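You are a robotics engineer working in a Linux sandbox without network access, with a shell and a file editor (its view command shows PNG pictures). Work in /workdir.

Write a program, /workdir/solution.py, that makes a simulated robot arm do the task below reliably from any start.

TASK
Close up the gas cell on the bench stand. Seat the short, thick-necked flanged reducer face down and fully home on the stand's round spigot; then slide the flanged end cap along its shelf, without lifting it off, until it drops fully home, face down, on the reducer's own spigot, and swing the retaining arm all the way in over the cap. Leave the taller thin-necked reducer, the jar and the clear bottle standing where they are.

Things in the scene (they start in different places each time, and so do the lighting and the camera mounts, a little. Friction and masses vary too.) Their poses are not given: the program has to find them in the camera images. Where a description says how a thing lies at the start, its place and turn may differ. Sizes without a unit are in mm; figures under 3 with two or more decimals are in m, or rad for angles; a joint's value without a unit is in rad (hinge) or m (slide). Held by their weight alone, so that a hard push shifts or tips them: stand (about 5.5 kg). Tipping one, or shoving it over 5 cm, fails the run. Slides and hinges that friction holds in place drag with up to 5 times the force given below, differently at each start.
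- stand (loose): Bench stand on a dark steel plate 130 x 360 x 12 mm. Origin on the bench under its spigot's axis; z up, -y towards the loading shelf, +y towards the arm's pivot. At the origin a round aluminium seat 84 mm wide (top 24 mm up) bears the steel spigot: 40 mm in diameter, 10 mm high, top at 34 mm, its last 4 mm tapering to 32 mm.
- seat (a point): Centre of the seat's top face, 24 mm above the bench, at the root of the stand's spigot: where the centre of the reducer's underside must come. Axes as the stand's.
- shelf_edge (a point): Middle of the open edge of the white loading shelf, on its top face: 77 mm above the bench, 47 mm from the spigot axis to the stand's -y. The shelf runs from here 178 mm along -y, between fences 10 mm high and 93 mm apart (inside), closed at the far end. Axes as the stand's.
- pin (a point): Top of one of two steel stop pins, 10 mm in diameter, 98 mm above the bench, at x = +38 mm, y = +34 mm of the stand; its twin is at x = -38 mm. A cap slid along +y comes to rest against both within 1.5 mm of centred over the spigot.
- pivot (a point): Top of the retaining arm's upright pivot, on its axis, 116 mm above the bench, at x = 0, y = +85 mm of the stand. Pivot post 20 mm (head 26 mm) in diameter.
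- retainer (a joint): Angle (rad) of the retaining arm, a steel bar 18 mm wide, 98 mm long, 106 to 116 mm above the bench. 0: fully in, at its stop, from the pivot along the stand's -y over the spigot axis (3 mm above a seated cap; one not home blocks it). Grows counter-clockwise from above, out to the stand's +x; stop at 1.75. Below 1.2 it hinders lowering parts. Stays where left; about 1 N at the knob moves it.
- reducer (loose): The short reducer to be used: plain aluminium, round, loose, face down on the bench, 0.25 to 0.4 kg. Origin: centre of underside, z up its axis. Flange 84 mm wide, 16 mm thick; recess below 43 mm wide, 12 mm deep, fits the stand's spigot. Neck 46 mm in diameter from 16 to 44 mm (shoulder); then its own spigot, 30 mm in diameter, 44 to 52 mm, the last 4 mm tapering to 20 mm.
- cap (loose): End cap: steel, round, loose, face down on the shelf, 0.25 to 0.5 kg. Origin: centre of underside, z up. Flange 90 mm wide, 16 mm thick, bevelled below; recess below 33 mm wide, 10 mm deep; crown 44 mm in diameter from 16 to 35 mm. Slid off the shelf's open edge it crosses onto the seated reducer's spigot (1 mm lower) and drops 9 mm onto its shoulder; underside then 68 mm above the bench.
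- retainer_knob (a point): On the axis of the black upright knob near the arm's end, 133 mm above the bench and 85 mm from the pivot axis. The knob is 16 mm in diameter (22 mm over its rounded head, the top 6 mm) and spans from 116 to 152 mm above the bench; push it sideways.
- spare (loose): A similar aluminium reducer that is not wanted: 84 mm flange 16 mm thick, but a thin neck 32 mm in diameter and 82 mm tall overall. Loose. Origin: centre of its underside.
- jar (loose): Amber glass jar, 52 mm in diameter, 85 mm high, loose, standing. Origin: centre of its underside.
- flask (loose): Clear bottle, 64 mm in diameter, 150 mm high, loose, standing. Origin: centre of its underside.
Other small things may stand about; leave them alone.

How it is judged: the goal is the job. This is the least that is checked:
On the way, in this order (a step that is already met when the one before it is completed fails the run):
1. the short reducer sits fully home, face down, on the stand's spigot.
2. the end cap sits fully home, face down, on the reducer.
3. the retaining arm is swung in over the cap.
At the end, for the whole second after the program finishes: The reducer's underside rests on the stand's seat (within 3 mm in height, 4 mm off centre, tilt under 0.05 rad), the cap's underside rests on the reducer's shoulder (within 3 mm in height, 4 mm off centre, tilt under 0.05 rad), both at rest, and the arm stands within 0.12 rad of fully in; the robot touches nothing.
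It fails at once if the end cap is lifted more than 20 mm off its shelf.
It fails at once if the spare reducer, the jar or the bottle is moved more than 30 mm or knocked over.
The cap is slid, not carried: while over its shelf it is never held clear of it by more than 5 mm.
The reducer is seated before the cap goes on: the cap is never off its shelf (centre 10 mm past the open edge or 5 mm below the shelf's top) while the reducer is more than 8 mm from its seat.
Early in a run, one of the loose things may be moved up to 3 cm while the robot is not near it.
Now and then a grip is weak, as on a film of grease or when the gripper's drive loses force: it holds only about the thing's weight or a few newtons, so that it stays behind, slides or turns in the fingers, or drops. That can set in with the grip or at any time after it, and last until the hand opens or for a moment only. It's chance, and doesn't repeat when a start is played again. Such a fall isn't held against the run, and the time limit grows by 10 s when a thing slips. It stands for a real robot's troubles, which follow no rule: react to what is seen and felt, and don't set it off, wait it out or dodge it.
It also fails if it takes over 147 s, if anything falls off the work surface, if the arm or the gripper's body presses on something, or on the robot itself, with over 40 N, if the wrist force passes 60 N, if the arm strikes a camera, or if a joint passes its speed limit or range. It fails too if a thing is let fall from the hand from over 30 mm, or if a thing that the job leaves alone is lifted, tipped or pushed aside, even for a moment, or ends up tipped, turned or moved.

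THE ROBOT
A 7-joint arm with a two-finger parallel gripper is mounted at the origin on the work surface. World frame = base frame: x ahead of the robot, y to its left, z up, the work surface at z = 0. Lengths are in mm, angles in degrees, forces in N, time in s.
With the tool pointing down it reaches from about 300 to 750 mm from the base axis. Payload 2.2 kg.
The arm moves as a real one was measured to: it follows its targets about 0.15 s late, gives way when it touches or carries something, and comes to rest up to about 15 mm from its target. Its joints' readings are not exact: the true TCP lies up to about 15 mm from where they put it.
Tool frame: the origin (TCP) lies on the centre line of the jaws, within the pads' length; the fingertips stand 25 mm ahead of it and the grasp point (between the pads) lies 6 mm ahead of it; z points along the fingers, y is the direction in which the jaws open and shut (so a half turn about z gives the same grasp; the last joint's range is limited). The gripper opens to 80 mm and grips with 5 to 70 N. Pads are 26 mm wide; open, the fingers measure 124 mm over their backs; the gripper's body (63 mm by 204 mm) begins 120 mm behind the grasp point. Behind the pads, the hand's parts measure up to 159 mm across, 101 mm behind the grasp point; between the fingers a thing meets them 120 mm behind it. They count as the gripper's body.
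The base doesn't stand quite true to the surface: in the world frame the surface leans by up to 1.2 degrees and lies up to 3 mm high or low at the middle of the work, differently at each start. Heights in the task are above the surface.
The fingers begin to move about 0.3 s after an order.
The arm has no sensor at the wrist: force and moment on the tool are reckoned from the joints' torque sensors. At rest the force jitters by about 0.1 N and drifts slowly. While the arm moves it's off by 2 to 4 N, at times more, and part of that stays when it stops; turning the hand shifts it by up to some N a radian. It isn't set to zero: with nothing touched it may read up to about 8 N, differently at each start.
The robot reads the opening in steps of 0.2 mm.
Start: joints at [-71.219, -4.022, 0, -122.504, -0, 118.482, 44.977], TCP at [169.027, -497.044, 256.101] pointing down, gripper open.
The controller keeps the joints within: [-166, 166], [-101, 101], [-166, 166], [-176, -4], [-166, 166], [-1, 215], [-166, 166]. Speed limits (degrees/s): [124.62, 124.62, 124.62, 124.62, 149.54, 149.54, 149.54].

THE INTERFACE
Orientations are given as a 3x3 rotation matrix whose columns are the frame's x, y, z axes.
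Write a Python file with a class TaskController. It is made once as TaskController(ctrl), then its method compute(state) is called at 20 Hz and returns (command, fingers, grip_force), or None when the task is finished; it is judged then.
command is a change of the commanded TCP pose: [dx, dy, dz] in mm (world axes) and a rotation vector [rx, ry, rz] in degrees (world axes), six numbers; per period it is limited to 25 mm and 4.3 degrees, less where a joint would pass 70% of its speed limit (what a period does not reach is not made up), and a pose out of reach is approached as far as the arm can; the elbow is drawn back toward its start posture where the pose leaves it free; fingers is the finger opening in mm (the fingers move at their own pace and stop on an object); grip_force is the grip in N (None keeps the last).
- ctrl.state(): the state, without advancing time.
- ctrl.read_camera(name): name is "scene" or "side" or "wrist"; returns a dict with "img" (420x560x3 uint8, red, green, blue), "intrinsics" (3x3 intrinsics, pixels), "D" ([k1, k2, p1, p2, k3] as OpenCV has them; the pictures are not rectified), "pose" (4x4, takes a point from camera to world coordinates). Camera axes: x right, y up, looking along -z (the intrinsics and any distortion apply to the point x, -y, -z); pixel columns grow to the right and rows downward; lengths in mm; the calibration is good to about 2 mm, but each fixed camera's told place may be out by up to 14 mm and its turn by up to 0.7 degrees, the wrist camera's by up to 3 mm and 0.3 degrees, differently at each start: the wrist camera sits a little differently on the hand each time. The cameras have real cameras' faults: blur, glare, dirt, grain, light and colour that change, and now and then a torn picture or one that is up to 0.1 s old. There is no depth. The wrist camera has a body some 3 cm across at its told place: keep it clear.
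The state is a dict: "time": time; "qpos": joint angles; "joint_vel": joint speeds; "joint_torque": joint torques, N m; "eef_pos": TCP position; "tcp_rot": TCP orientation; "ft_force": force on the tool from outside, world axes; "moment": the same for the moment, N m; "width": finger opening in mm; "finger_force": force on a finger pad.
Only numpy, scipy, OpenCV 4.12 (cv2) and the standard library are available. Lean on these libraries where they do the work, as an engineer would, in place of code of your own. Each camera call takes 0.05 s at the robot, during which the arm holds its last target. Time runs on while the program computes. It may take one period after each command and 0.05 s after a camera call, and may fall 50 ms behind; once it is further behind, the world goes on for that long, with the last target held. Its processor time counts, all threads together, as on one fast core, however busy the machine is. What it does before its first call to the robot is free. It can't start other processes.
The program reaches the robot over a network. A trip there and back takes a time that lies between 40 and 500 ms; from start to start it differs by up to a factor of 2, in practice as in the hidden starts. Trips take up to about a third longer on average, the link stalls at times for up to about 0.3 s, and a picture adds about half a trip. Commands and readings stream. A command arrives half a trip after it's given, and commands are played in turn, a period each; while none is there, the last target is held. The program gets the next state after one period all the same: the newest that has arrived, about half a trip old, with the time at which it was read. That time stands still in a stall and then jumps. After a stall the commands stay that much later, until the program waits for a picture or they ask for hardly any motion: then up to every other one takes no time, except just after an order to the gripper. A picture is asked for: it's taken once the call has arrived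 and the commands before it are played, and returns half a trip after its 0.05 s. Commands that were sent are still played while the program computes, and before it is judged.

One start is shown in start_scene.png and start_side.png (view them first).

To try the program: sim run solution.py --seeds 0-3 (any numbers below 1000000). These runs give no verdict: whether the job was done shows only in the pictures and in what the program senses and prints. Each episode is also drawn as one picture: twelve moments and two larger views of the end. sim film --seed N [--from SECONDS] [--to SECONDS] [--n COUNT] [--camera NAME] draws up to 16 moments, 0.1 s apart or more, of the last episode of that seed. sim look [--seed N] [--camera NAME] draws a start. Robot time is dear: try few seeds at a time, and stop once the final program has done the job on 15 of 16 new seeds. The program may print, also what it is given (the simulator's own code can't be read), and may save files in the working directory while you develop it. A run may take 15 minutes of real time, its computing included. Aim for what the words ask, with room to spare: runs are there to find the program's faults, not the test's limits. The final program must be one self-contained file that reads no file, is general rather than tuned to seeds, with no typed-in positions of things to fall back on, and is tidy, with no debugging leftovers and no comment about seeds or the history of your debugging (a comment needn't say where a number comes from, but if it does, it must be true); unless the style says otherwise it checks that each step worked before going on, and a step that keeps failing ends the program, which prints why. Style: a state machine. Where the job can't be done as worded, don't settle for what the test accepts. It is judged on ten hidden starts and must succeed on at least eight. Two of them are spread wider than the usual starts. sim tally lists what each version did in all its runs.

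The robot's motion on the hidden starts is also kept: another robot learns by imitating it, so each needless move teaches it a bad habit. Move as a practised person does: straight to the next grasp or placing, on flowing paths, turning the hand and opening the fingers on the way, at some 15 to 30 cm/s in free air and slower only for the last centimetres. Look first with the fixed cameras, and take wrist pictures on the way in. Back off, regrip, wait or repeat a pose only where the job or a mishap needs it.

View /workdir/start_scene.png

View /workdir/start_side.png

```bash
cd /workdir; ls -la; sim --help; sim run --help; sim look --help; sim film --help; nproc; python3 -V
```

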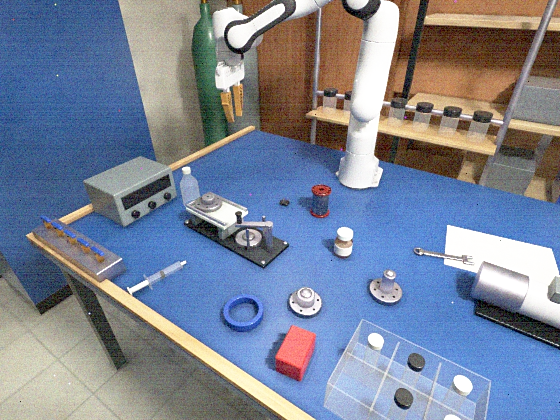

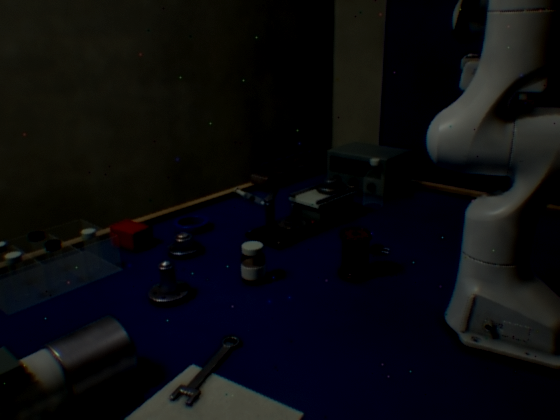

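```text
total 700
drwxr-xr-x  3 agent agent   4096 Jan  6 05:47 .
drwxr-xr-x 23 root  root    4096 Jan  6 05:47 ..
drwxr-xr-x  2 agent agent   4096 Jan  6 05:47 pics
-rw-r--r--  1 agent agent 504100 Jan  1  1970 start_scene.png
-rw-r--r--  1 agent agent 192705 Jan  1  1970 start_side.png
usage: sim [-h] {run,look,film,tally} ...

positional arguments:
  {run,look,film,tally}

options:
  -h, --help            show this help message and exit
usage: sim run [-h] [--seeds SEEDS] [--film] program

positional arguments:
  program

options:
  -h, --help     show this help message and exit
  --seeds SEEDS
  --film
usage: sim look [-h] [--seed SEED] [--camera CAMERA]

options:
  -h, --help       show this help message and exit
  --seed SEED
  --camera CAMERA
usage: sim film [-h] [--seed SEED] [--from START] [--to STOP] [--n N]
                [--camera CAMERA]

options:
  -h, --help       show this help message and exit
  --seed SEED
  --from START
  --to STOP
  --n N
  --camera CAMERA
4
Python 3.13.15
```

```bash
cd /workdir; for s in 0 1 2 3; do for c in scene side wrist; do sim look --seed $s --camera $c; done; done; ls pics; sim tally
```

```text
picture: /workdir/pics/look_1.png
picture: /workdir/pics/look_2.png
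picture: /workdir/pics/look_3.png
picture: /workdir/pics/look_4.png
picture: /workdir/pics/look_5.png
picture: /workdir/pics/look_6.png
picture: /workdir/pics/look_7.png
picture: /workdir/pics/look_8.png
picture: /workdir/pics/look_9.png
picture: /workdir/pics/look_10.png
picture: /workdir/pics/look_11.png
picture: /workdir/pics/look_12.png
look_1.png
look_10.png
look_11.png
look_12.png
look_2.png
look_3.png
look_4.png
look_5.png
look_6.png
look_7.png
look_8.png
look_9.png
no runs yet
```

```bash
cd /workdir; python3 -c "
import cv2,numpy as np
im=[cv2.imread(f'pics/look_{i}.png') for i in range(1,13)]
print([i.shape for i in im])
cv2.imwrite('m.png',np.vstack([np.hstack(im[i*3:i*3+3]) for i in range(4)]))
"; python3 -c "import matplotlib, PIL"; pip list 2>/dev/null
```

View /workdir/m.png

```text
[(420, 560, 3), (420, 560, 3), (420, 560, 3), (420, 560, 3), (420, 560, 3), (420, 560, 3), (420, 560, 3), (420, 560, 3), (420, 560, 3), (420, 560, 3), (420, 560, 3), (420, 560, 3)]
Traceback (most recent call last):
  File "<string>", line 1, in <module>
    import matplotlib, PIL
ModuleNotFoundError: No module named 'matplotlib'
```

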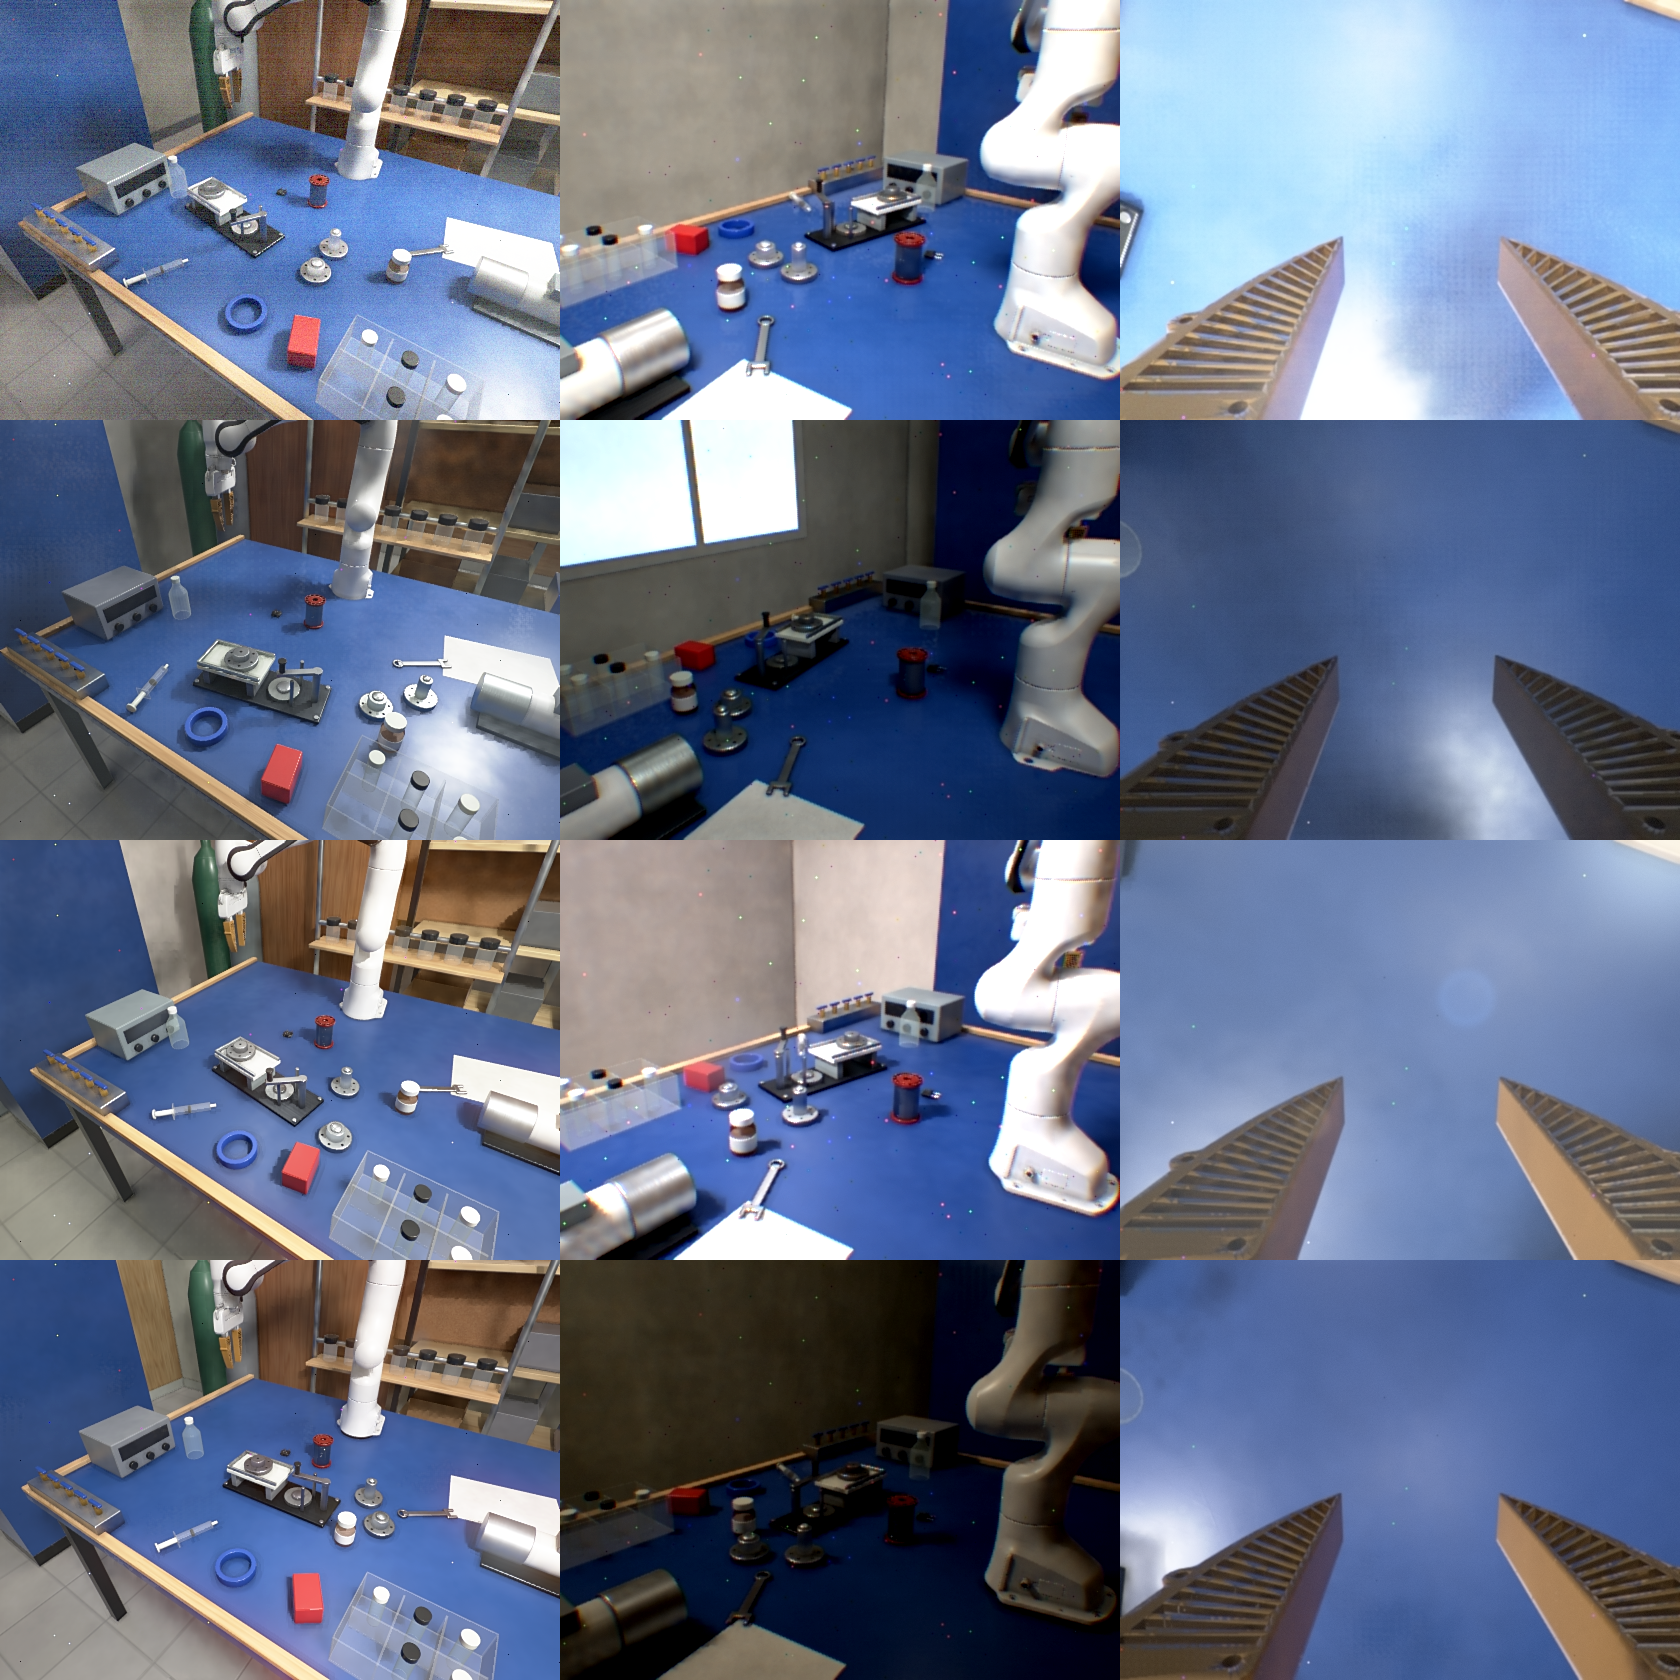

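```bash
cd /workdir; mkdir -p data; cat > probe0.py <<'E'
import numpy as np, pickle, time, os
class TaskController:
    def __init__(s, ctrl):
        s.c=ctrl
    def compute(s, st):
        d={'state':st}
        for n in ('scene','side','wrist'):
            d[n]=s.c.read_camera(n)
            print(n, s.c.state()['time'])
        np.set_printoptions(precision=3,suppress=True)
        print(st)
        for n in ('scene','side','wrist'): print(n,d[n]['intrinsics'],d[n]['D'],d[n]['pose'])
        T=np.eye(4);T[:3,:3]=st['tcp_rot'];T[:3,3]=st['eef_pos']
        print(np.linalg.inv(T)@d['wrist']['pose'])
        print(os.getcwd())
        k=len(os.listdir('data'))
        pickle.dump(d,open(f'data/s{k}.pkl','wb'))
        return None
E
sim run probe0.py --seeds 0-1; ls data pics
```

```text
seed 0: ran (3.2 s)
  peaks (forces smoothed over 0.04 s; joint_speed as a share of its limit): {'wrist_N': 0.06, 'joint_speed': 0.0}
  printed:
    scene 0.425
    side 1.075
    wrist 1.7167
    {'time': 0.0, 'qpos': array([ -71.219,   -4.076,    0.001, -122.649,   -0.   ,  118.474,
             44.979]), 'joint_vel': array([-0.054,  0.005, -0.054,  0.006,  0.007,  0.05 ,  0.008]), 'joint_torque': array([ -1.319, -29.176,  -1.311,  24.73 ,   0.282,   3.043,   0.118]), 'eef_pos': array([ 168.719, -496.121,  255.408]), 'tcp_rot': array([[ 0.322, -0.947, -0.001],
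           [-0.947, -0.322,  0.002],
           [-0.002,  0.   , -1.   ]]), 'ft_force': array([ 1.679,  1.624, -2.618]), 'moment': array([ 0.258, -0.156,  0.068]), 'finger_force': 0.0, 'width': 80.52}
    scene [[332.588   0.    279.588]
     [  0.    332.588 211.95 ]
     [  0.      0.      1.   ]] [0. 0. 0. 0. 0.] [[  -0.554   -0.494    0.67  1168.256]
     [   0.832   -0.351    0.428  394.373]
     [   0.024    0.795    0.606  705.095]
     [   0.       0.       0.       1.   ]]
    side [[472.15   0.   279.5 ]
     [  0.   472.15 209.5 ]
     [  0.     0.     1.  ]] [0. 0. 0. 0. 0.] [[  -0.752    0.23    -0.618 -221.734]
     [  -0.659   -0.246    0.711  808.822]
     [   0.012    0.941    0.337  492.808]
     [   0.       0.       0.       1.   ]]
    wrist [[378.35    0.    280.375]
     [  0.    378.175 209.85 ]
     [  0.      0.      1.   ]] [-0.028  0.018  0.     0.     0.   ] [[  -0.947    0.311    0.077  200.267]
     [  -0.32    -0.92    -0.225 -558.187]
     [   0.001   -0.237    0.971  415.46 ]
     [   0.       0.       0.       1.   ]]
    [[  -0.002    0.972    0.236   68.641]
     [   1.       0.002   -0.      -9.885]
     [  -0.001    0.236   -0.972 -160.17 ]
     [   0.       0.       0.       1.   ]]
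    /workdir
seed 1: ran (3.77 s)
  peaks (forces smoothed over 0.04 s; joint_speed as a share of its limit): {'wrist_N': 0.06, 'joint_speed': 0.0}
  printed:
    scene 0.525
    side 1.3833
    wrist 2.1667
    {'time': 0.0, 'qpos': array([ -71.219,   -4.075,    0.   , -122.65 ,    0.   ,  118.476,
             44.977]), 'joint_vel': array([-0.036,  0.003,  0.047,  0.034,  0.019,  0.03 ,  0.021]), 'joint_torque': array([  0.986, -28.433,   1.042,  22.887,   0.675,   2.296,   0.025]), 'eef_pos': array([ 168.718, -496.124,  255.398]), 'tcp_rot': array([[ 0.322, -0.947, -0.001],
           [-0.947, -0.322,  0.002],
           [-0.002, -0.   , -1.   ]]), 'ft_force': array([-0.201, -2.691, -0.706]), 'moment': array([-0.015,  0.001, -0.019]), 'finger_force': 0.0, 'width': 80.52}
    scene [[332.588   0.    279.588]
     [  0.    332.588 211.95 ]
     [  0.      0.      1.   ]] [0. 0. 0. 0. 0.] [[  -0.528   -0.484    0.698 1184.944]
     [   0.849   -0.318    0.422  383.826]
     [   0.017    0.816    0.578  640.121]
     [   0.       0.       0.       1.   ]]
    side [[472.15   0.   279.5 ]
     [  0.   472.15 209.5 ]
     [  0.     0.     1.  ]] [0. 0. 0. 0. 0.] [[  -0.765    0.217   -0.606 -213.807]
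     [  -0.644   -0.264    0.718  828.3  ]
     [  -0.005    0.94     0.342  506.831]
     [   0.       0.       0.       1.   ]]
    wrist [[378.35    0.    280.375]
     [  0.    378.175 209.85 ]
     [  0.      0.      1.   ]] [-0.028  0.018  0.     0.     0.   ] [[  -0.947    0.311    0.077  200.266]
     [  -0.32    -0.92    -0.225 -558.185]
     [   0.001   -0.237    0.971  415.46 ]
     [   0.       0.       0.       1.   ]]
    [[  -0.002    0.972    0.236   68.639]
     [   1.       0.002   -0.      -9.887]
     [  -0.001    0.236   -0.972 -160.18 ]
     [   0.       0.       0.       1.   ]]
    /workdir
2 run
data:
s0.pkl
s1.pkl

pics:
look_1.png
look_10.png
look_11.png
look_12.png
look_2.png
look_3.png
look_4.png
look_5.png
look_6.png
look_7.png
look_8.png
look_9.png
```

```bash
cd /workdir; cat > probe1.py <<'E'
import numpy as np, pickle, os
from scipy.spatial.transform import Rotation as Ro
def down(yaw):
    a=np.radians(yaw);c,s=np.cos(a),np.sin(a)
    return np.array([[c,s,0],[s,-c,0],[0,0,-1.]])
class TaskController:
    def __init__(s, ctrl):
        s.c=ctrl; s.g=s.run(); s.log=[]; s.pics=[]
    def pic(s,n):
        d=s.c.read_camera(n); d['name']=n; d['state']=s.c.state(); s.pics.append(d)
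    def move(s,p,yaw,T,hold=16):
        p0,y0=s.p.copy(),s.yaw; n=int(T*20)
        for i in range(1,n+1):
            u=i/n; u=u**3*(10-15*u+6*u*u)
            q=p0+(np.array(p)-p0)*u; y=y0+(yaw-y0)*u
            c=np.r_[q-s.p,0,0,y-s.yaw]; s.p,s.yaw=q,y
            yield c
        for i in range(hold): yield np.zeros(6)
    def run(s):
        s.pic('scene'); s.pic('side')
        s.p=np.array(s.st['eef_pos']); R=s.st['tcp_rot']; s.yaw=np.degrees(np.arctan2(R[1,0],R[0,0]))
        yield from s.move([500,-20,280],70,3.2); s.pic('wrist')
        yield from s.move([520,180,230],90,1.5); s.pic('wrist')
        yield from s.move([520,0,200],90,1.5); s.pic('wrist')
        s.w=46
        yield from s.move([520,0,195],90,0.5,20); s.pic('wrist')
    w=80
    def compute(s, st):
        s.st=st
        try: c=next(s.g)
        except StopIteration:
            k=len([f for f in os.listdir('data') if f[0]=='p'])
            pickle.dump((s.pics,s.log),open(f'data/p{k}.pkl','wb')); return None
        s.log.append((st,s.p.copy(),s.yaw))
        return c,s.w,20
E
sim run probe1.py --seeds 0-3; python3 -c "
import cv2,numpy as np,pickle
rows=[]
for k in range(4):
    p,l=pickle.load(open(f'data/p{k}.pkl','rb'))
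    rows.append(np.hstack([d['img'][...,::-1] for d in p[2:5]]))
cv2.imwrite('m.png',np.vstack(rows))
"
```

View /workdir/m.png

```text
seed 0: ran (15.39 s)
  peaks (forces smoothed over 0.04 s; joint_speed as a share of its limit): {'wrist_N': 1.87, 'joint_speed': 0.28}
seed 1: ran (16.49 s)
  peaks (forces smoothed over 0.04 s; joint_speed as a share of its limit): {'wrist_N': 1.41, 'joint_speed': 0.27}
seed 2: ran (15.92 s)
  peaks (forces smoothed over 0.04 s; joint_speed as a share of its limit): {'wrist_N': 0.94, 'joint_speed': 0.27}
seed 3: ran (15.67 s)
  peaks (forces smoothed over 0.04 s; joint_speed as a share of its limit): {'wrist_N': 1.65, 'joint_speed': 0.27}
seed 0 drawn, picture: /workdir/pics/film_6_0.png
seed 1 drawn, picture: /workdir/pics/film_6_1.png
seed 2 drawn, picture: /workdir/pics/film_6_2.png
seed 3 drawn, picture: /workdir/pics/film_6_3.png
4 run
```

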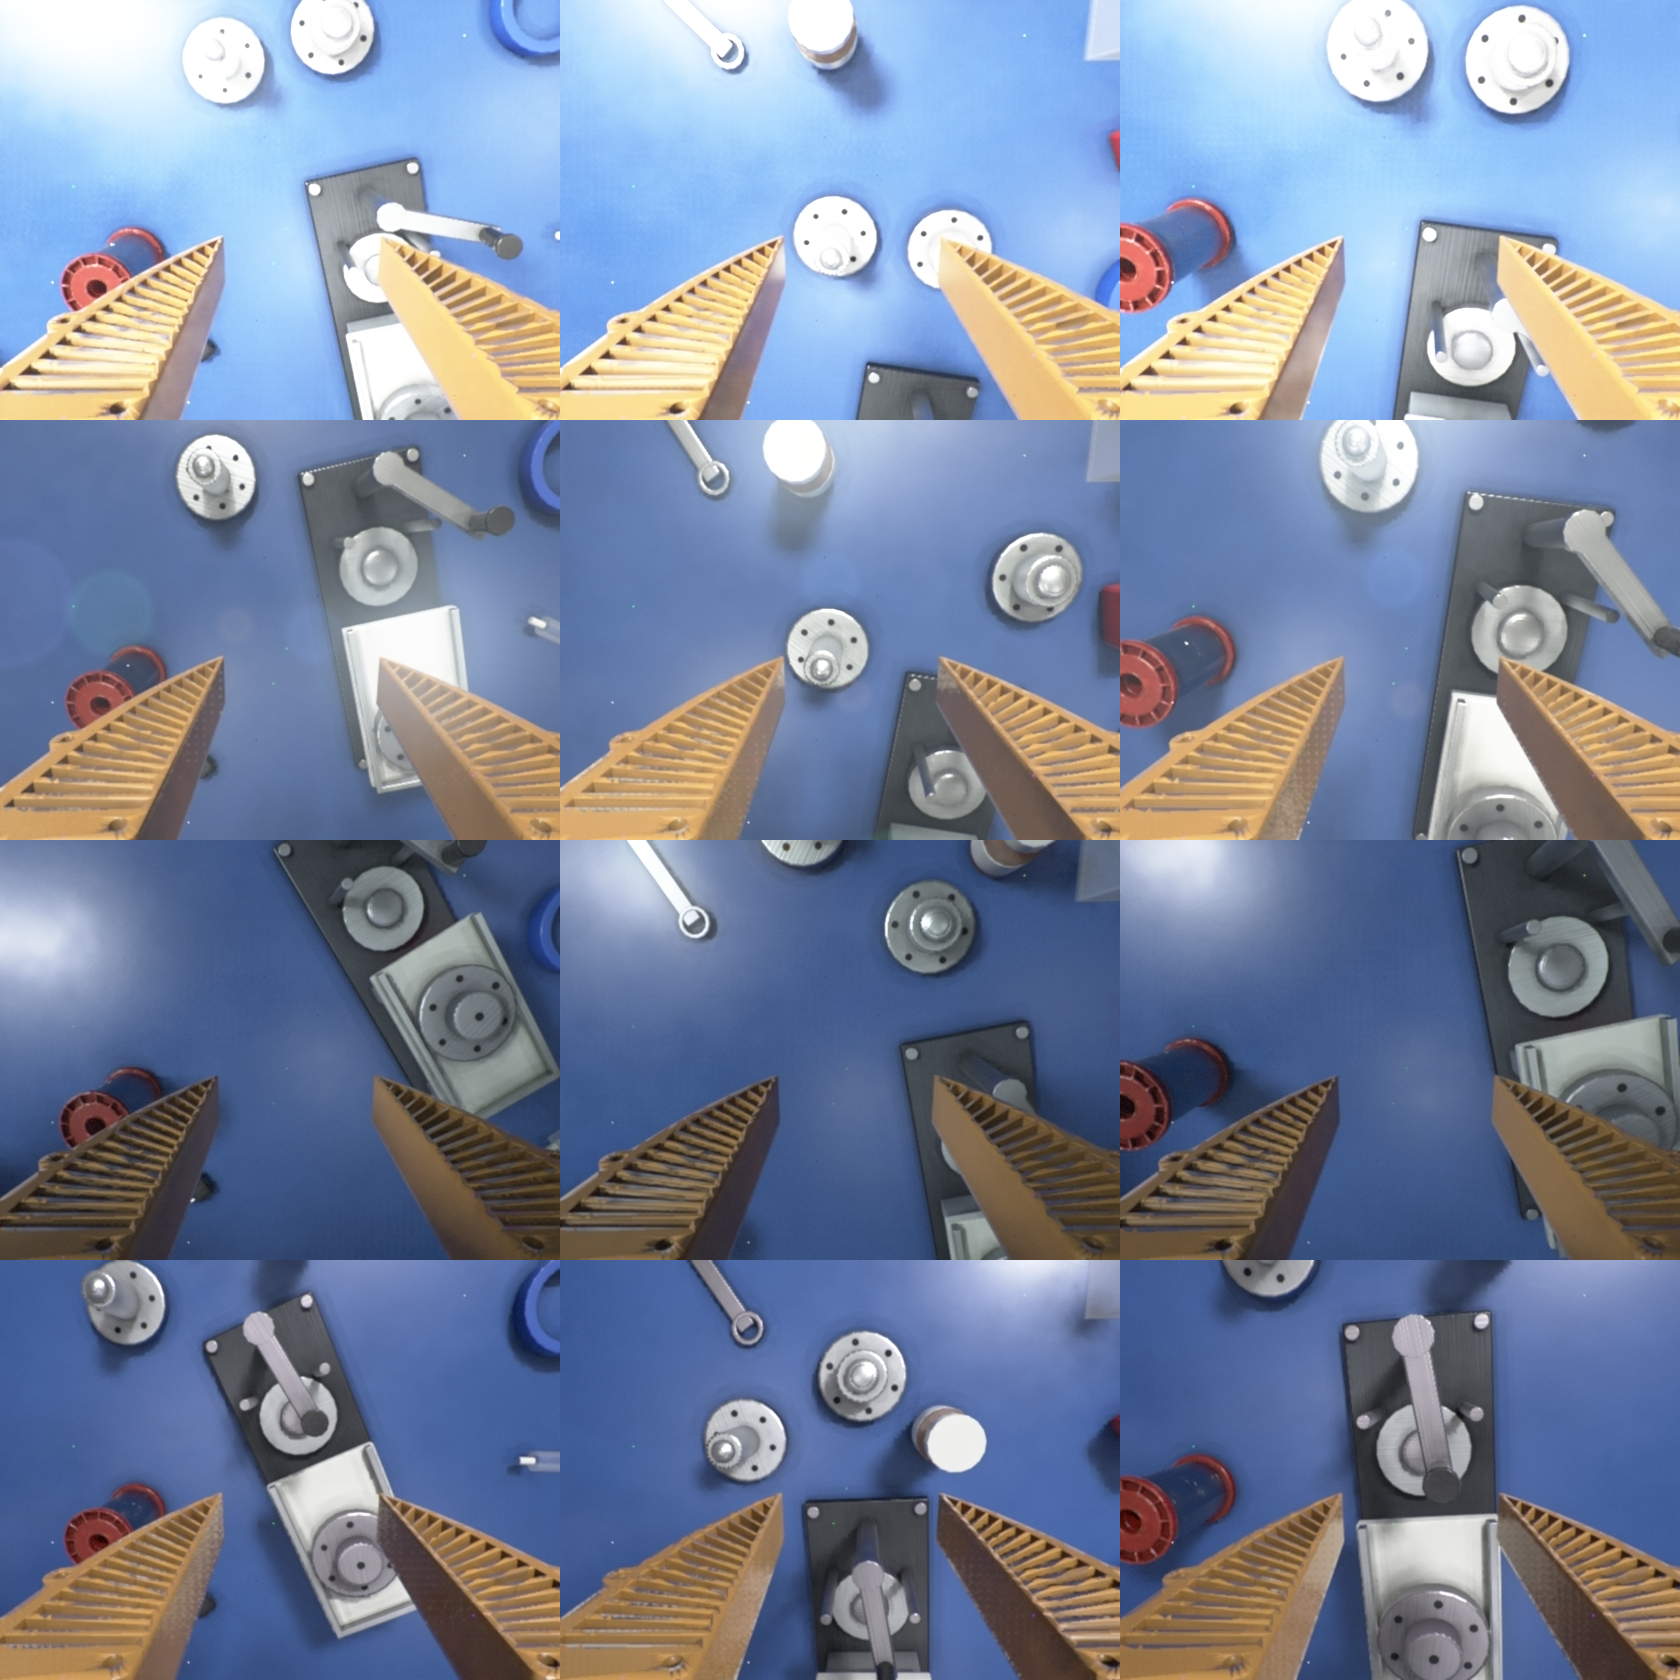

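```bash
cd /workdir; python3 -c "
import cv2,numpy as np,pickle
np.set_printoptions(precision=1,suppress=True,linewidth=200)
for k in (0,3):
    p,l=pickle.load(open(f'data/p{k}.pkl','rb'))
    for i,(st,c,y) in enumerate(l):
        if i%4==0:
            R=st['tcp_rot']
            print(i,'%.2f'%st['time'],c,st['eef_pos']-c,'%.1f'%(np.degrees(np.arctan2(R[1,0],R[0,0]))-y),R[:2,2]*57.3,st['ft_force'],st['width'])
    for d in p[2:]: print(d['state']['time'],(np.linalg.inv(np.r_[np.c_[d['state']['tcp_rot'],d['state']['eef_pos']],[[0,0,0,1]]])@d['pose'])[:3,3])
P=[pickle.load(open(f'data/p{k}.pkl','rb'))[0] for k in range(4)]
ims=[P[3][5],P[2][2],P[1][4],P[0][2]]
ims=[cv2.resize(d['img'][...,::-1],None,fx=1.8,fy=1.8,interpolation=cv2.INTER_CUBIC) for d in ims]
cv2.imwrite('m.png',np.vstack([np.hstack(ims[:2]),np.hstack(ims[2:])]))
"
```

View /workdir/m.png

```text
0 0.00 [ 168.7 -496.1  255.4] [-0. -0. -0.] -0.0 [-0.   0.1] [ 1.7  1.6 -2.6] 80.52
4 1.24 [ 170.1 -494.1  255.5] [-1.4 -2.  -0.1] -0.6 [-0.   0.1] [ 1.6  1.6 -2.7] 80.52
8 1.42 [ 176.1 -485.5  256. ] [ -7.4 -10.6  -0.5] -3.1 [-0.   0.1] [ 1.7  1.6 -2.6] 80.52
12 1.67 [ 188.7 -467.4  256.9] [-20.  -28.7  -1.5] -8.5 [-0.   0.1] [ 1.8  1.5 -2.7] 80.52
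16 1.85 [ 208.7 -438.7  258.4] [-39.4 -57.1  -3.1] -17.0 [-0.   0.1] [ 1.4  1.3 -2.6] 80.025
20 2.03 [ 235.7 -399.8  260.4] [-60.4 -91.9  -7. ] -27.1 [-0.1  0.3] [ 0.5  1.4 -3.2] 80.025
24 2.23 [ 268.6 -352.6  262.8] [ -80.6 -126.4  -10.3] -37.1 [-0.3  0.5] [-1.5  0.8 -4.3] 80.025
28 2.42 [ 305.4 -299.7  265.6] [ -98.1 -154.1  -10.9] -45.5 [-0.6  0.4] [-1.9  0.3 -4.2] 80.025
32 2.66 [ 344.1 -244.1  268.4] [-105.5 -166.2  -11. ] -49.6 [-1.   0.1] [-1.9 -0.  -3.5] 80.025
36 2.88 [ 382.1 -189.4  271.2] [-108.6 -170.3  -10.6] -51.9 [-1.  -0.3] [-2.4  0.  -3.3] 80.025
40 3.02 [ 417.2 -139.   273.9] [-126.  -193.2  -11.7] -58.2 [-0.9 -0.4] [-4.7 -1.9 -3.8] 80.025
44 3.27 [447.3 -95.7 276.1] [-105.  -164.8  -10.5] -51.3 [-0.6 -0.6] [-5.2 -1.4 -2.1] 80.025
48 3.48 [470.9 -61.8 277.8] [ -92.7 -141.6   -9.6] -45.1 [-0.3 -1. ] [-7.1 -2.3 -2.6] 80.025
52 3.62 [487.2 -38.4 279.1] [ -86.5 -124.7   -8. ] -40.4 [ 0.1 -1.3] [-6.6 -5.2 -5.3] 80.025
56 3.83 [496.3 -25.3 279.7] [-65.6 -88.3  -2.6] -29.6 [ 0.8 -1.6] [-6.  -6.  -2.9] 80.025
60 4.06 [499.7 -20.5 280. ] [-39.5 -50.3  -1.8] -18.2 [ 1.  -0.8] [-6.3 -5.  -2.9] 80.025
64 4.20 [500. -20. 280.] [-24.6 -30.   -1.7] -12.1 [ 1.1 -0.2] [-5.4 -6.2 -3.3] 80.025
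68 4.42 [500. -20. 280.] [-8.1 -8.  -1.2] -5.3 [1.3 0.4] [-5.6 -7.4 -4.9] 80.025
72 4.65 [500. -20. 280.] [-0.6  0.8 -1.1] -2.0 [1.3 0.4] [-5.6 -8.1 -3.8] 80.025
76 4.87 [500. -20. 280.] [ 0.6  1.  -0.9] -1.2 [1.2 0.4] [-5.9 -8.1 -3.8] 80.025
80 5.03 [500.  -19.9 280. ] [ 0.5  0.8 -0.7] -1.1 [1.2 0.4] [-5.8 -7.7 -4.1] 80.025
84 5.96 [500.7 -12.9 278.2] [-0.3 -5.9  1.1] -1.4 [1.2 0.5] [-5.5 -7.9 -4. ] 80.025
88 6.16 [503.3  12.6 271.8] [ -2.9 -31.4   7.4] -3.9 [1.2 0.5] [-5.4 -7.9 -3.9] 80.025
92 6.31 [507.5  55.3 261.2] [ -7.2 -74.   18.1] -8.2 [1.2 0.5] [-5.5 -8.  -4. ] 80.025
96 6.57 [512.5 104.7 248.8] [ -12.  -116.4   29.1] -12.3 [1.  0.6] [-4.9 -9.8 -3.3] 80.025
100 6.78 [516.7 147.4 238.2] [ -17.1 -133.3   33.8] -13.7 [0.3 0.8] [-4.7 -9.1 -3.2] 80.025
104 6.96 [519.3 172.9 231.8] [ -20.7 -118.7   30.9] -12.1 [-0.6  0.8] [-4.8 -9.4 -2.5] 80.025
108 7.17 [520.  179.9 230. ] [-18.1 -74.6  20.3] -7.9 [-0.7  0.9] [-3.5 -8.2 -1.7] 80.025
112 7.33 [520. 180. 230.] [-15.  -42.8  11.7] -4.6 [-0.8  0.8] [-2.6 -9.2 -3.9] 80.025
116 7.57 [520. 180. 230.] [-10.6 -12.4   3.5] -1.1 [-0.9  0.8] [-1.6 -8.8 -3.2] 80.025
120 7.77 [520. 180. 230.] [-8.6 -0.6  0.3] 0.2 [-1.   0.7] [-1.3 -8.1 -3.9] 80.025
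124 7.97 [520. 180. 230.] [-7.  -1.6  0.6] 0.2 [-0.9  0.6] [-1.8 -7.7 -3.9] 80.025
128 8.83 [520.  178.5 229.7] [-6.9  0.1  0.8] 0.2 [-0.9  0.6] [-1.6 -7.5 -3.6] 80.025
132 9.04 [520.  164.4 227.4] [-6.9 14.1  3.2] 0.2 [-0.9  0.6] [-1.7 -7.4 -3.6] 80.025
136 9.25 [520.  132.9 222.2] [-6.9 45.5  8.4] 0.2 [-0.9  0.6] [-1.7 -7.5 -3.5] 80.025
140 9.45 [520.  90. 215.] [-6.6 87.6 15.5] 0.1 [-0.9  0.6] [-2.  -6.8 -3.7] 80.025
144 9.65 [520.   47.1 207.8] [ -3.9 120.1  21.8] -0.8 [-0.9  0.5] [-2.4 -6.4 -2.7] 80.025
148 9.86 [520.   15.6 202.6] [ -1.8 121.4  19. ] -1.2 [-1.7  0.2] [-2.7 -6.3 -2. ] 80.025
152 10.04 [520.    1.5 200.3] [ 0.7 96.  12.5] -1.4 [-2.   0.2] [-3.7 -6.3 -3.1] 80.025
156 10.26 [520.   0. 200.] [ 0.3 48.8  5.6] -1.5 [-1.9  0.3] [-2.7 -7.5 -3.2] 80.025
160 10.45 [520.   0. 200.] [-0.6 17.7  0.7] -1.4 [-1.8  0.5] [-2.7 -6.4 -3.3] 80.025
164 10.61 [520.   0. 200.] [-0.9  6.  -1.5] -1.2 [-1.6  0.5] [-2.6 -6.5 -2.9] 80.025
168 10.84 [520.   0. 200.] [-0.8  2.3 -2.1] -1.0 [-1.6  0.5] [-2.7 -5.9 -2.3] 80.025
172 11.06 [520.   0. 200.] [-0.7  2.3 -2.1] -1.0 [-1.5  0.5] [-2.6 -6.3 -2.5] 80.025
176 11.96 [520.    0.  197.5] [-0.7  2.4  0.4] -1.0 [-1.5  0.5] [-2.7 -6.2 -2.6] 80.025
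180 12.15 [520.   0. 195.] [-0.7  2.3  2.9] -1.0 [-1.5  0.5] [-2.7 -6.1 -2.6] 80.025
184 12.34 [520.   0. 195.] [-0.7  2.3  2.9] -1.0 [-1.5  0.5] [-2.7 -6.2 -2.5] 80.025
188 12.56 [520.   0. 195.] [-1.3  2.3  1.3] -1.0 [-1.5  0.5] [-2.2 -6.6 -2.1] 73.755
192 12.72 [520.   0. 195.] [-2.   2.3 -0.4] -1.0 [-1.5  0.5] [-1.9 -6.9 -2. ] 58.575
196 12.89 [520.   0. 195.] [-2.   2.3 -1. ] -1.0 [-1.4  0.5] [-1.7 -7.  -1.7] 46.53
200 13.13 [520.   0. 195.] [-1.9  2.3 -1. ] -1.0 [-1.4  0.5] [-1.8 -7.  -1.5] 46.035
5.775 [  68.6   -9.8 -160.2]
8.7333 [  68.6   -9.9 -160.2]
11.75 [  68.6   -9.9 -160.2]
13.8833 [  68.7   -9.9 -160.2]
0 0.00 [ 168.8 -496.1  255.4] [-0. -0. -0.] -0.0 [-0.   0.1] [1.1 0.8 1.6] 80.52
4 1.38 [ 170.2 -494.1  255.5] [-1.4 -2.  -0.1] -0.6 [-0.   0.1] [1.1 0.7 1.6] 80.52
8 1.60 [ 176.1 -485.5  256. ] [ -7.4 -10.6  -0.5] -3.1 [-0.   0.1] [1.  0.7 1.6] 80.52
12 1.80 [ 188.7 -467.4  256.9] [-20.  -28.7  -1.5] -8.5 [-0.   0.1] [1.  0.9 1.5] 80.52
16 2.00 [ 208.7 -438.7  258.4] [-39.7 -57.3  -3. ] -17.0 [-0.   0.1] [0.7 0.4 1.7] 80.025
20 2.18 [ 235.7 -399.8  260.4] [-61.6 -92.9  -6.6] -27.5 [-0.1  0.3] [-0.9 -1.2  1.2] 80.025
24 2.40 [ 268.6 -352.6  262.8] [ -80.7 -126.4  -10.3] -37.1 [-0.3  0.5] [-1.1 -2.5  0.2] 80.025
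28 2.59 [ 305.4 -299.7  265.6] [ -99.  -155.4  -11. ] -45.9 [-0.5  0.4] [-0.7 -1.3 -0.6] 80.025
32 2.77 [ 344.1 -244.1  268.4] [-115.5 -180.1  -11.8] -53.5 [-0.9  0.1] [-0.9 -2.  -0.3] 80.025
36 2.99 [ 382.1 -189.4  271.2] [-117.2 -183.5  -11.8] -55.4 [-1. -0.] [-0.1 -1.7 -0.2] 80.025
40 3.18 [ 417.2 -139.   273.9] [-117.2 -183.   -11.3] -56.0 [-0.9 -0.3] [-0.8 -1.2 -0. ] 80.025
44 3.38 [447.3 -95.7 276.1] [-110.6 -172.   -10.5] -53.5 [-0.7 -0.6] [-1.5 -1.2 -0.8] 80.025
48 3.54 [470.9 -61.8 277.8] [-109.1 -167.5  -10.1] -51.9 [-0.4 -1. ] [-1.8 -2.3  1.1] 80.025
52 3.74 [487.2 -38.4 279.1] [ -93.4 -136.4   -9.3] -43.6 [-0.  -1.1] [-1.  -0.   0.4] 80.025
56 3.97 [496.3 -25.3 279.7] [-68.9 -93.3  -2.9] -31.2 [ 0.8 -1.6] [-1.5  0.5  0.2] 80.025
60 4.20 [499.7 -20.5 280. ] [-41.4 -53.2  -1.9] -19.0 [ 1.1 -0.9] [-1.4 -1.1  0.6] 80.025
64 4.40 [500. -20. 280.] [-20.7 -24.8  -1.6] -10.6 [ 1.2 -0. ] [-3.2 -2.6  0.8] 80.025
68 4.59 [500. -20. 280.] [-7.6 -7.5 -1.2] -5.2 [1.3 0.4] [-2.4 -2.7  1.2] 80.025
72 4.77 [500. -20. 280.] [-1.3 -0.  -1.1] -2.4 [1.3 0.4] [-3.3 -1.1  0.5] 80.025
76 4.95 [500. -20. 280.] [ 0.6  1.3 -1. ] -1.4 [1.3 0.4] [-3.7 -0.9  0.8] 80.025
80 5.20 [500.  -19.9 280. ] [ 0.4  0.8 -0.7] -1.1 [1.2 0.4] [-2.9 -0.5  0.1] 80.025
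84 6.13 [500.7 -12.9 278.2] [-0.4 -5.9  1.1] -1.4 [1.2 0.5] [-2.3 -0.4  0.3] 80.025
88 6.32 [503.3  12.6 271.8] [ -2.9 -31.4   7.4] -3.9 [1.2 0.5] [-2.3 -0.4  0.2] 80.025
92 6.53 [507.5  55.3 261.2] [ -7.2 -73.9  18.1] -8.2 [1.2 0.5] [-2.4 -0.5  0.6] 80.025
96 6.70 [512.5 104.7 248.8] [ -12.1 -119.    29.6] -12.6 [1.1 0.6] [-1.7 -1.8  1.5] 80.025
100 6.91 [516.7 147.4 238.2] [ -16.7 -141.8   35.9] -14.6 [0.6 0.7] [-1.5 -2.7  1. ] 80.025
104 7.09 [519.3 172.9 231.8] [ -20.9 -133.3   34.1] -13.5 [-0.4  0.8] [-1.  -4.3  1.2] 80.025
108 7.28 [520.  179.9 230. ] [-19.5 -91.6  24.7] -9.6 [-0.7  0.9] [-0.9 -3.5  0.5] 80.025
112 7.52 [520. 180. 230.] [-14.9 -39.3  11. ] -4.3 [-0.7  0.9] [-1.1 -2.5 -1. ] 80.025
116 7.72 [520. 180. 230.] [-10.9 -11.4   3. ] -1.2 [-0.9  0.7] [-0.6 -2.4  0.9] 80.025
120 7.92 [520. 180. 230.] [-8.3 -2.6  0.7] -0.1 [-1.   0.6] [-0.6 -2.8  0.4] 80.025
124 8.05 [520. 180. 230.] [-7.8 -0.8  0.6] 0.2 [-0.9  0.6] [-0.8 -2.6  0.4] 80.025
128 9.06 [520.  178.5 229.7] [-7.2 -0.1  1. ] 0.1 [-0.9  0.6] [-1.  -1.7 -0.1] 80.025
132 9.23 [520.  164.4 227.4] [-7.2 13.9  3.3] 0.1 [-0.9  0.6] [-0.9 -1.7 -0.2] 80.025
136 9.46 [520.  132.9 222.2] [-7.2 45.4  8.5] 0.1 [-0.9  0.6] [-1.1 -1.7 -0.1] 80.025
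140 9.61 [520.  90. 215.] [-7.1 88.1 15.7] 0.1 [-0.9  0.6] [-1.2 -1.4 -0.1] 80.025
144 9.83 [520.   47.1 207.8] [ -4.7 123.   22.5] -0.7 [-0.9  0.5] [-1.1  1.2  0.4] 80.025
148 10.03 [520.   15.6 202.6] [ -2.7 130.1  21.6] -1.2 [-1.5  0.3] [-0.7  2.   1.2] 80.025
152 10.23 [520.    1.5 200.3] [  0.4 101.9  13.6] -1.4 [-2.   0.2] [-0.9 -0.5  0.1] 80.025
156 10.44 [520.   0. 200.] [ 0.6 55.7  6.5] -1.5 [-1.9  0.3] [-2.9  0.4 -0.4] 80.025
160 10.65 [520.   0. 200.] [-0.6 19.8  1.1] -1.4 [-1.8  0.5] [-1.5  0.2 -0.8] 80.025
164 10.81 [520.   0. 200.] [-0.9  5.4 -1.5] -1.3 [-1.7  0.5] [-0.8 -0.5 -0.2] 80.025
168 11.05 [520.   0. 200.] [-0.8  1.8 -2.2] -1.0 [-1.6  0.5] [-1.   0.4  0.6] 80.025
172 11.18 [520.   0. 200.] [-0.8  1.8 -2.1] -1.0 [-1.6  0.5] [-0.9  0.4  0.6] 80.025
176 12.13 [520.    0.  197.5] [-0.7  1.8  0.4] -1.0 [-1.5  0.5] [-1.1  0.3  0.3] 80.025
180 12.37 [520.   0. 195.] [-0.7  1.8  2.8] -1.0 [-1.5  0.5] [-1.1  0.1  0.4] 80.025
184 12.56 [520.   0. 195.] [-0.8  1.8  2.8] -1.0 [-1.5  0.5] [-1.   0.2  0.4] 80.025
188 12.73 [520.   0. 195.] [-1.   1.8  2.2] -1.0 [-1.5  0.5] [-1.  -0.2  0.5] 76.56
192 12.97 [520.   0. 195.] [-2.1  1.8 -0.6] -1.0 [-1.5  0.5] [-0.6 -0.5  0.8] 53.46
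196 13.15 [520.   0. 195.] [-2.1  1.8 -1.1] -1.0 [-1.4  0.5] [-0.8 -0.5  0.9] 46.199999999999996
200 13.33 [520.   0. 195.] [-2.   1.7 -1. ] -1.0 [-1.4  0.5] [-1.1 -0.5  0.8] 46.035
5.925 [  68.6   -9.8 -160.2]
8.9667 [  68.6   -9.9 -160.2]
11.975 [  68.6   -9.9 -160.2]
14.175 [  68.6   -9.9 -160.2]
```

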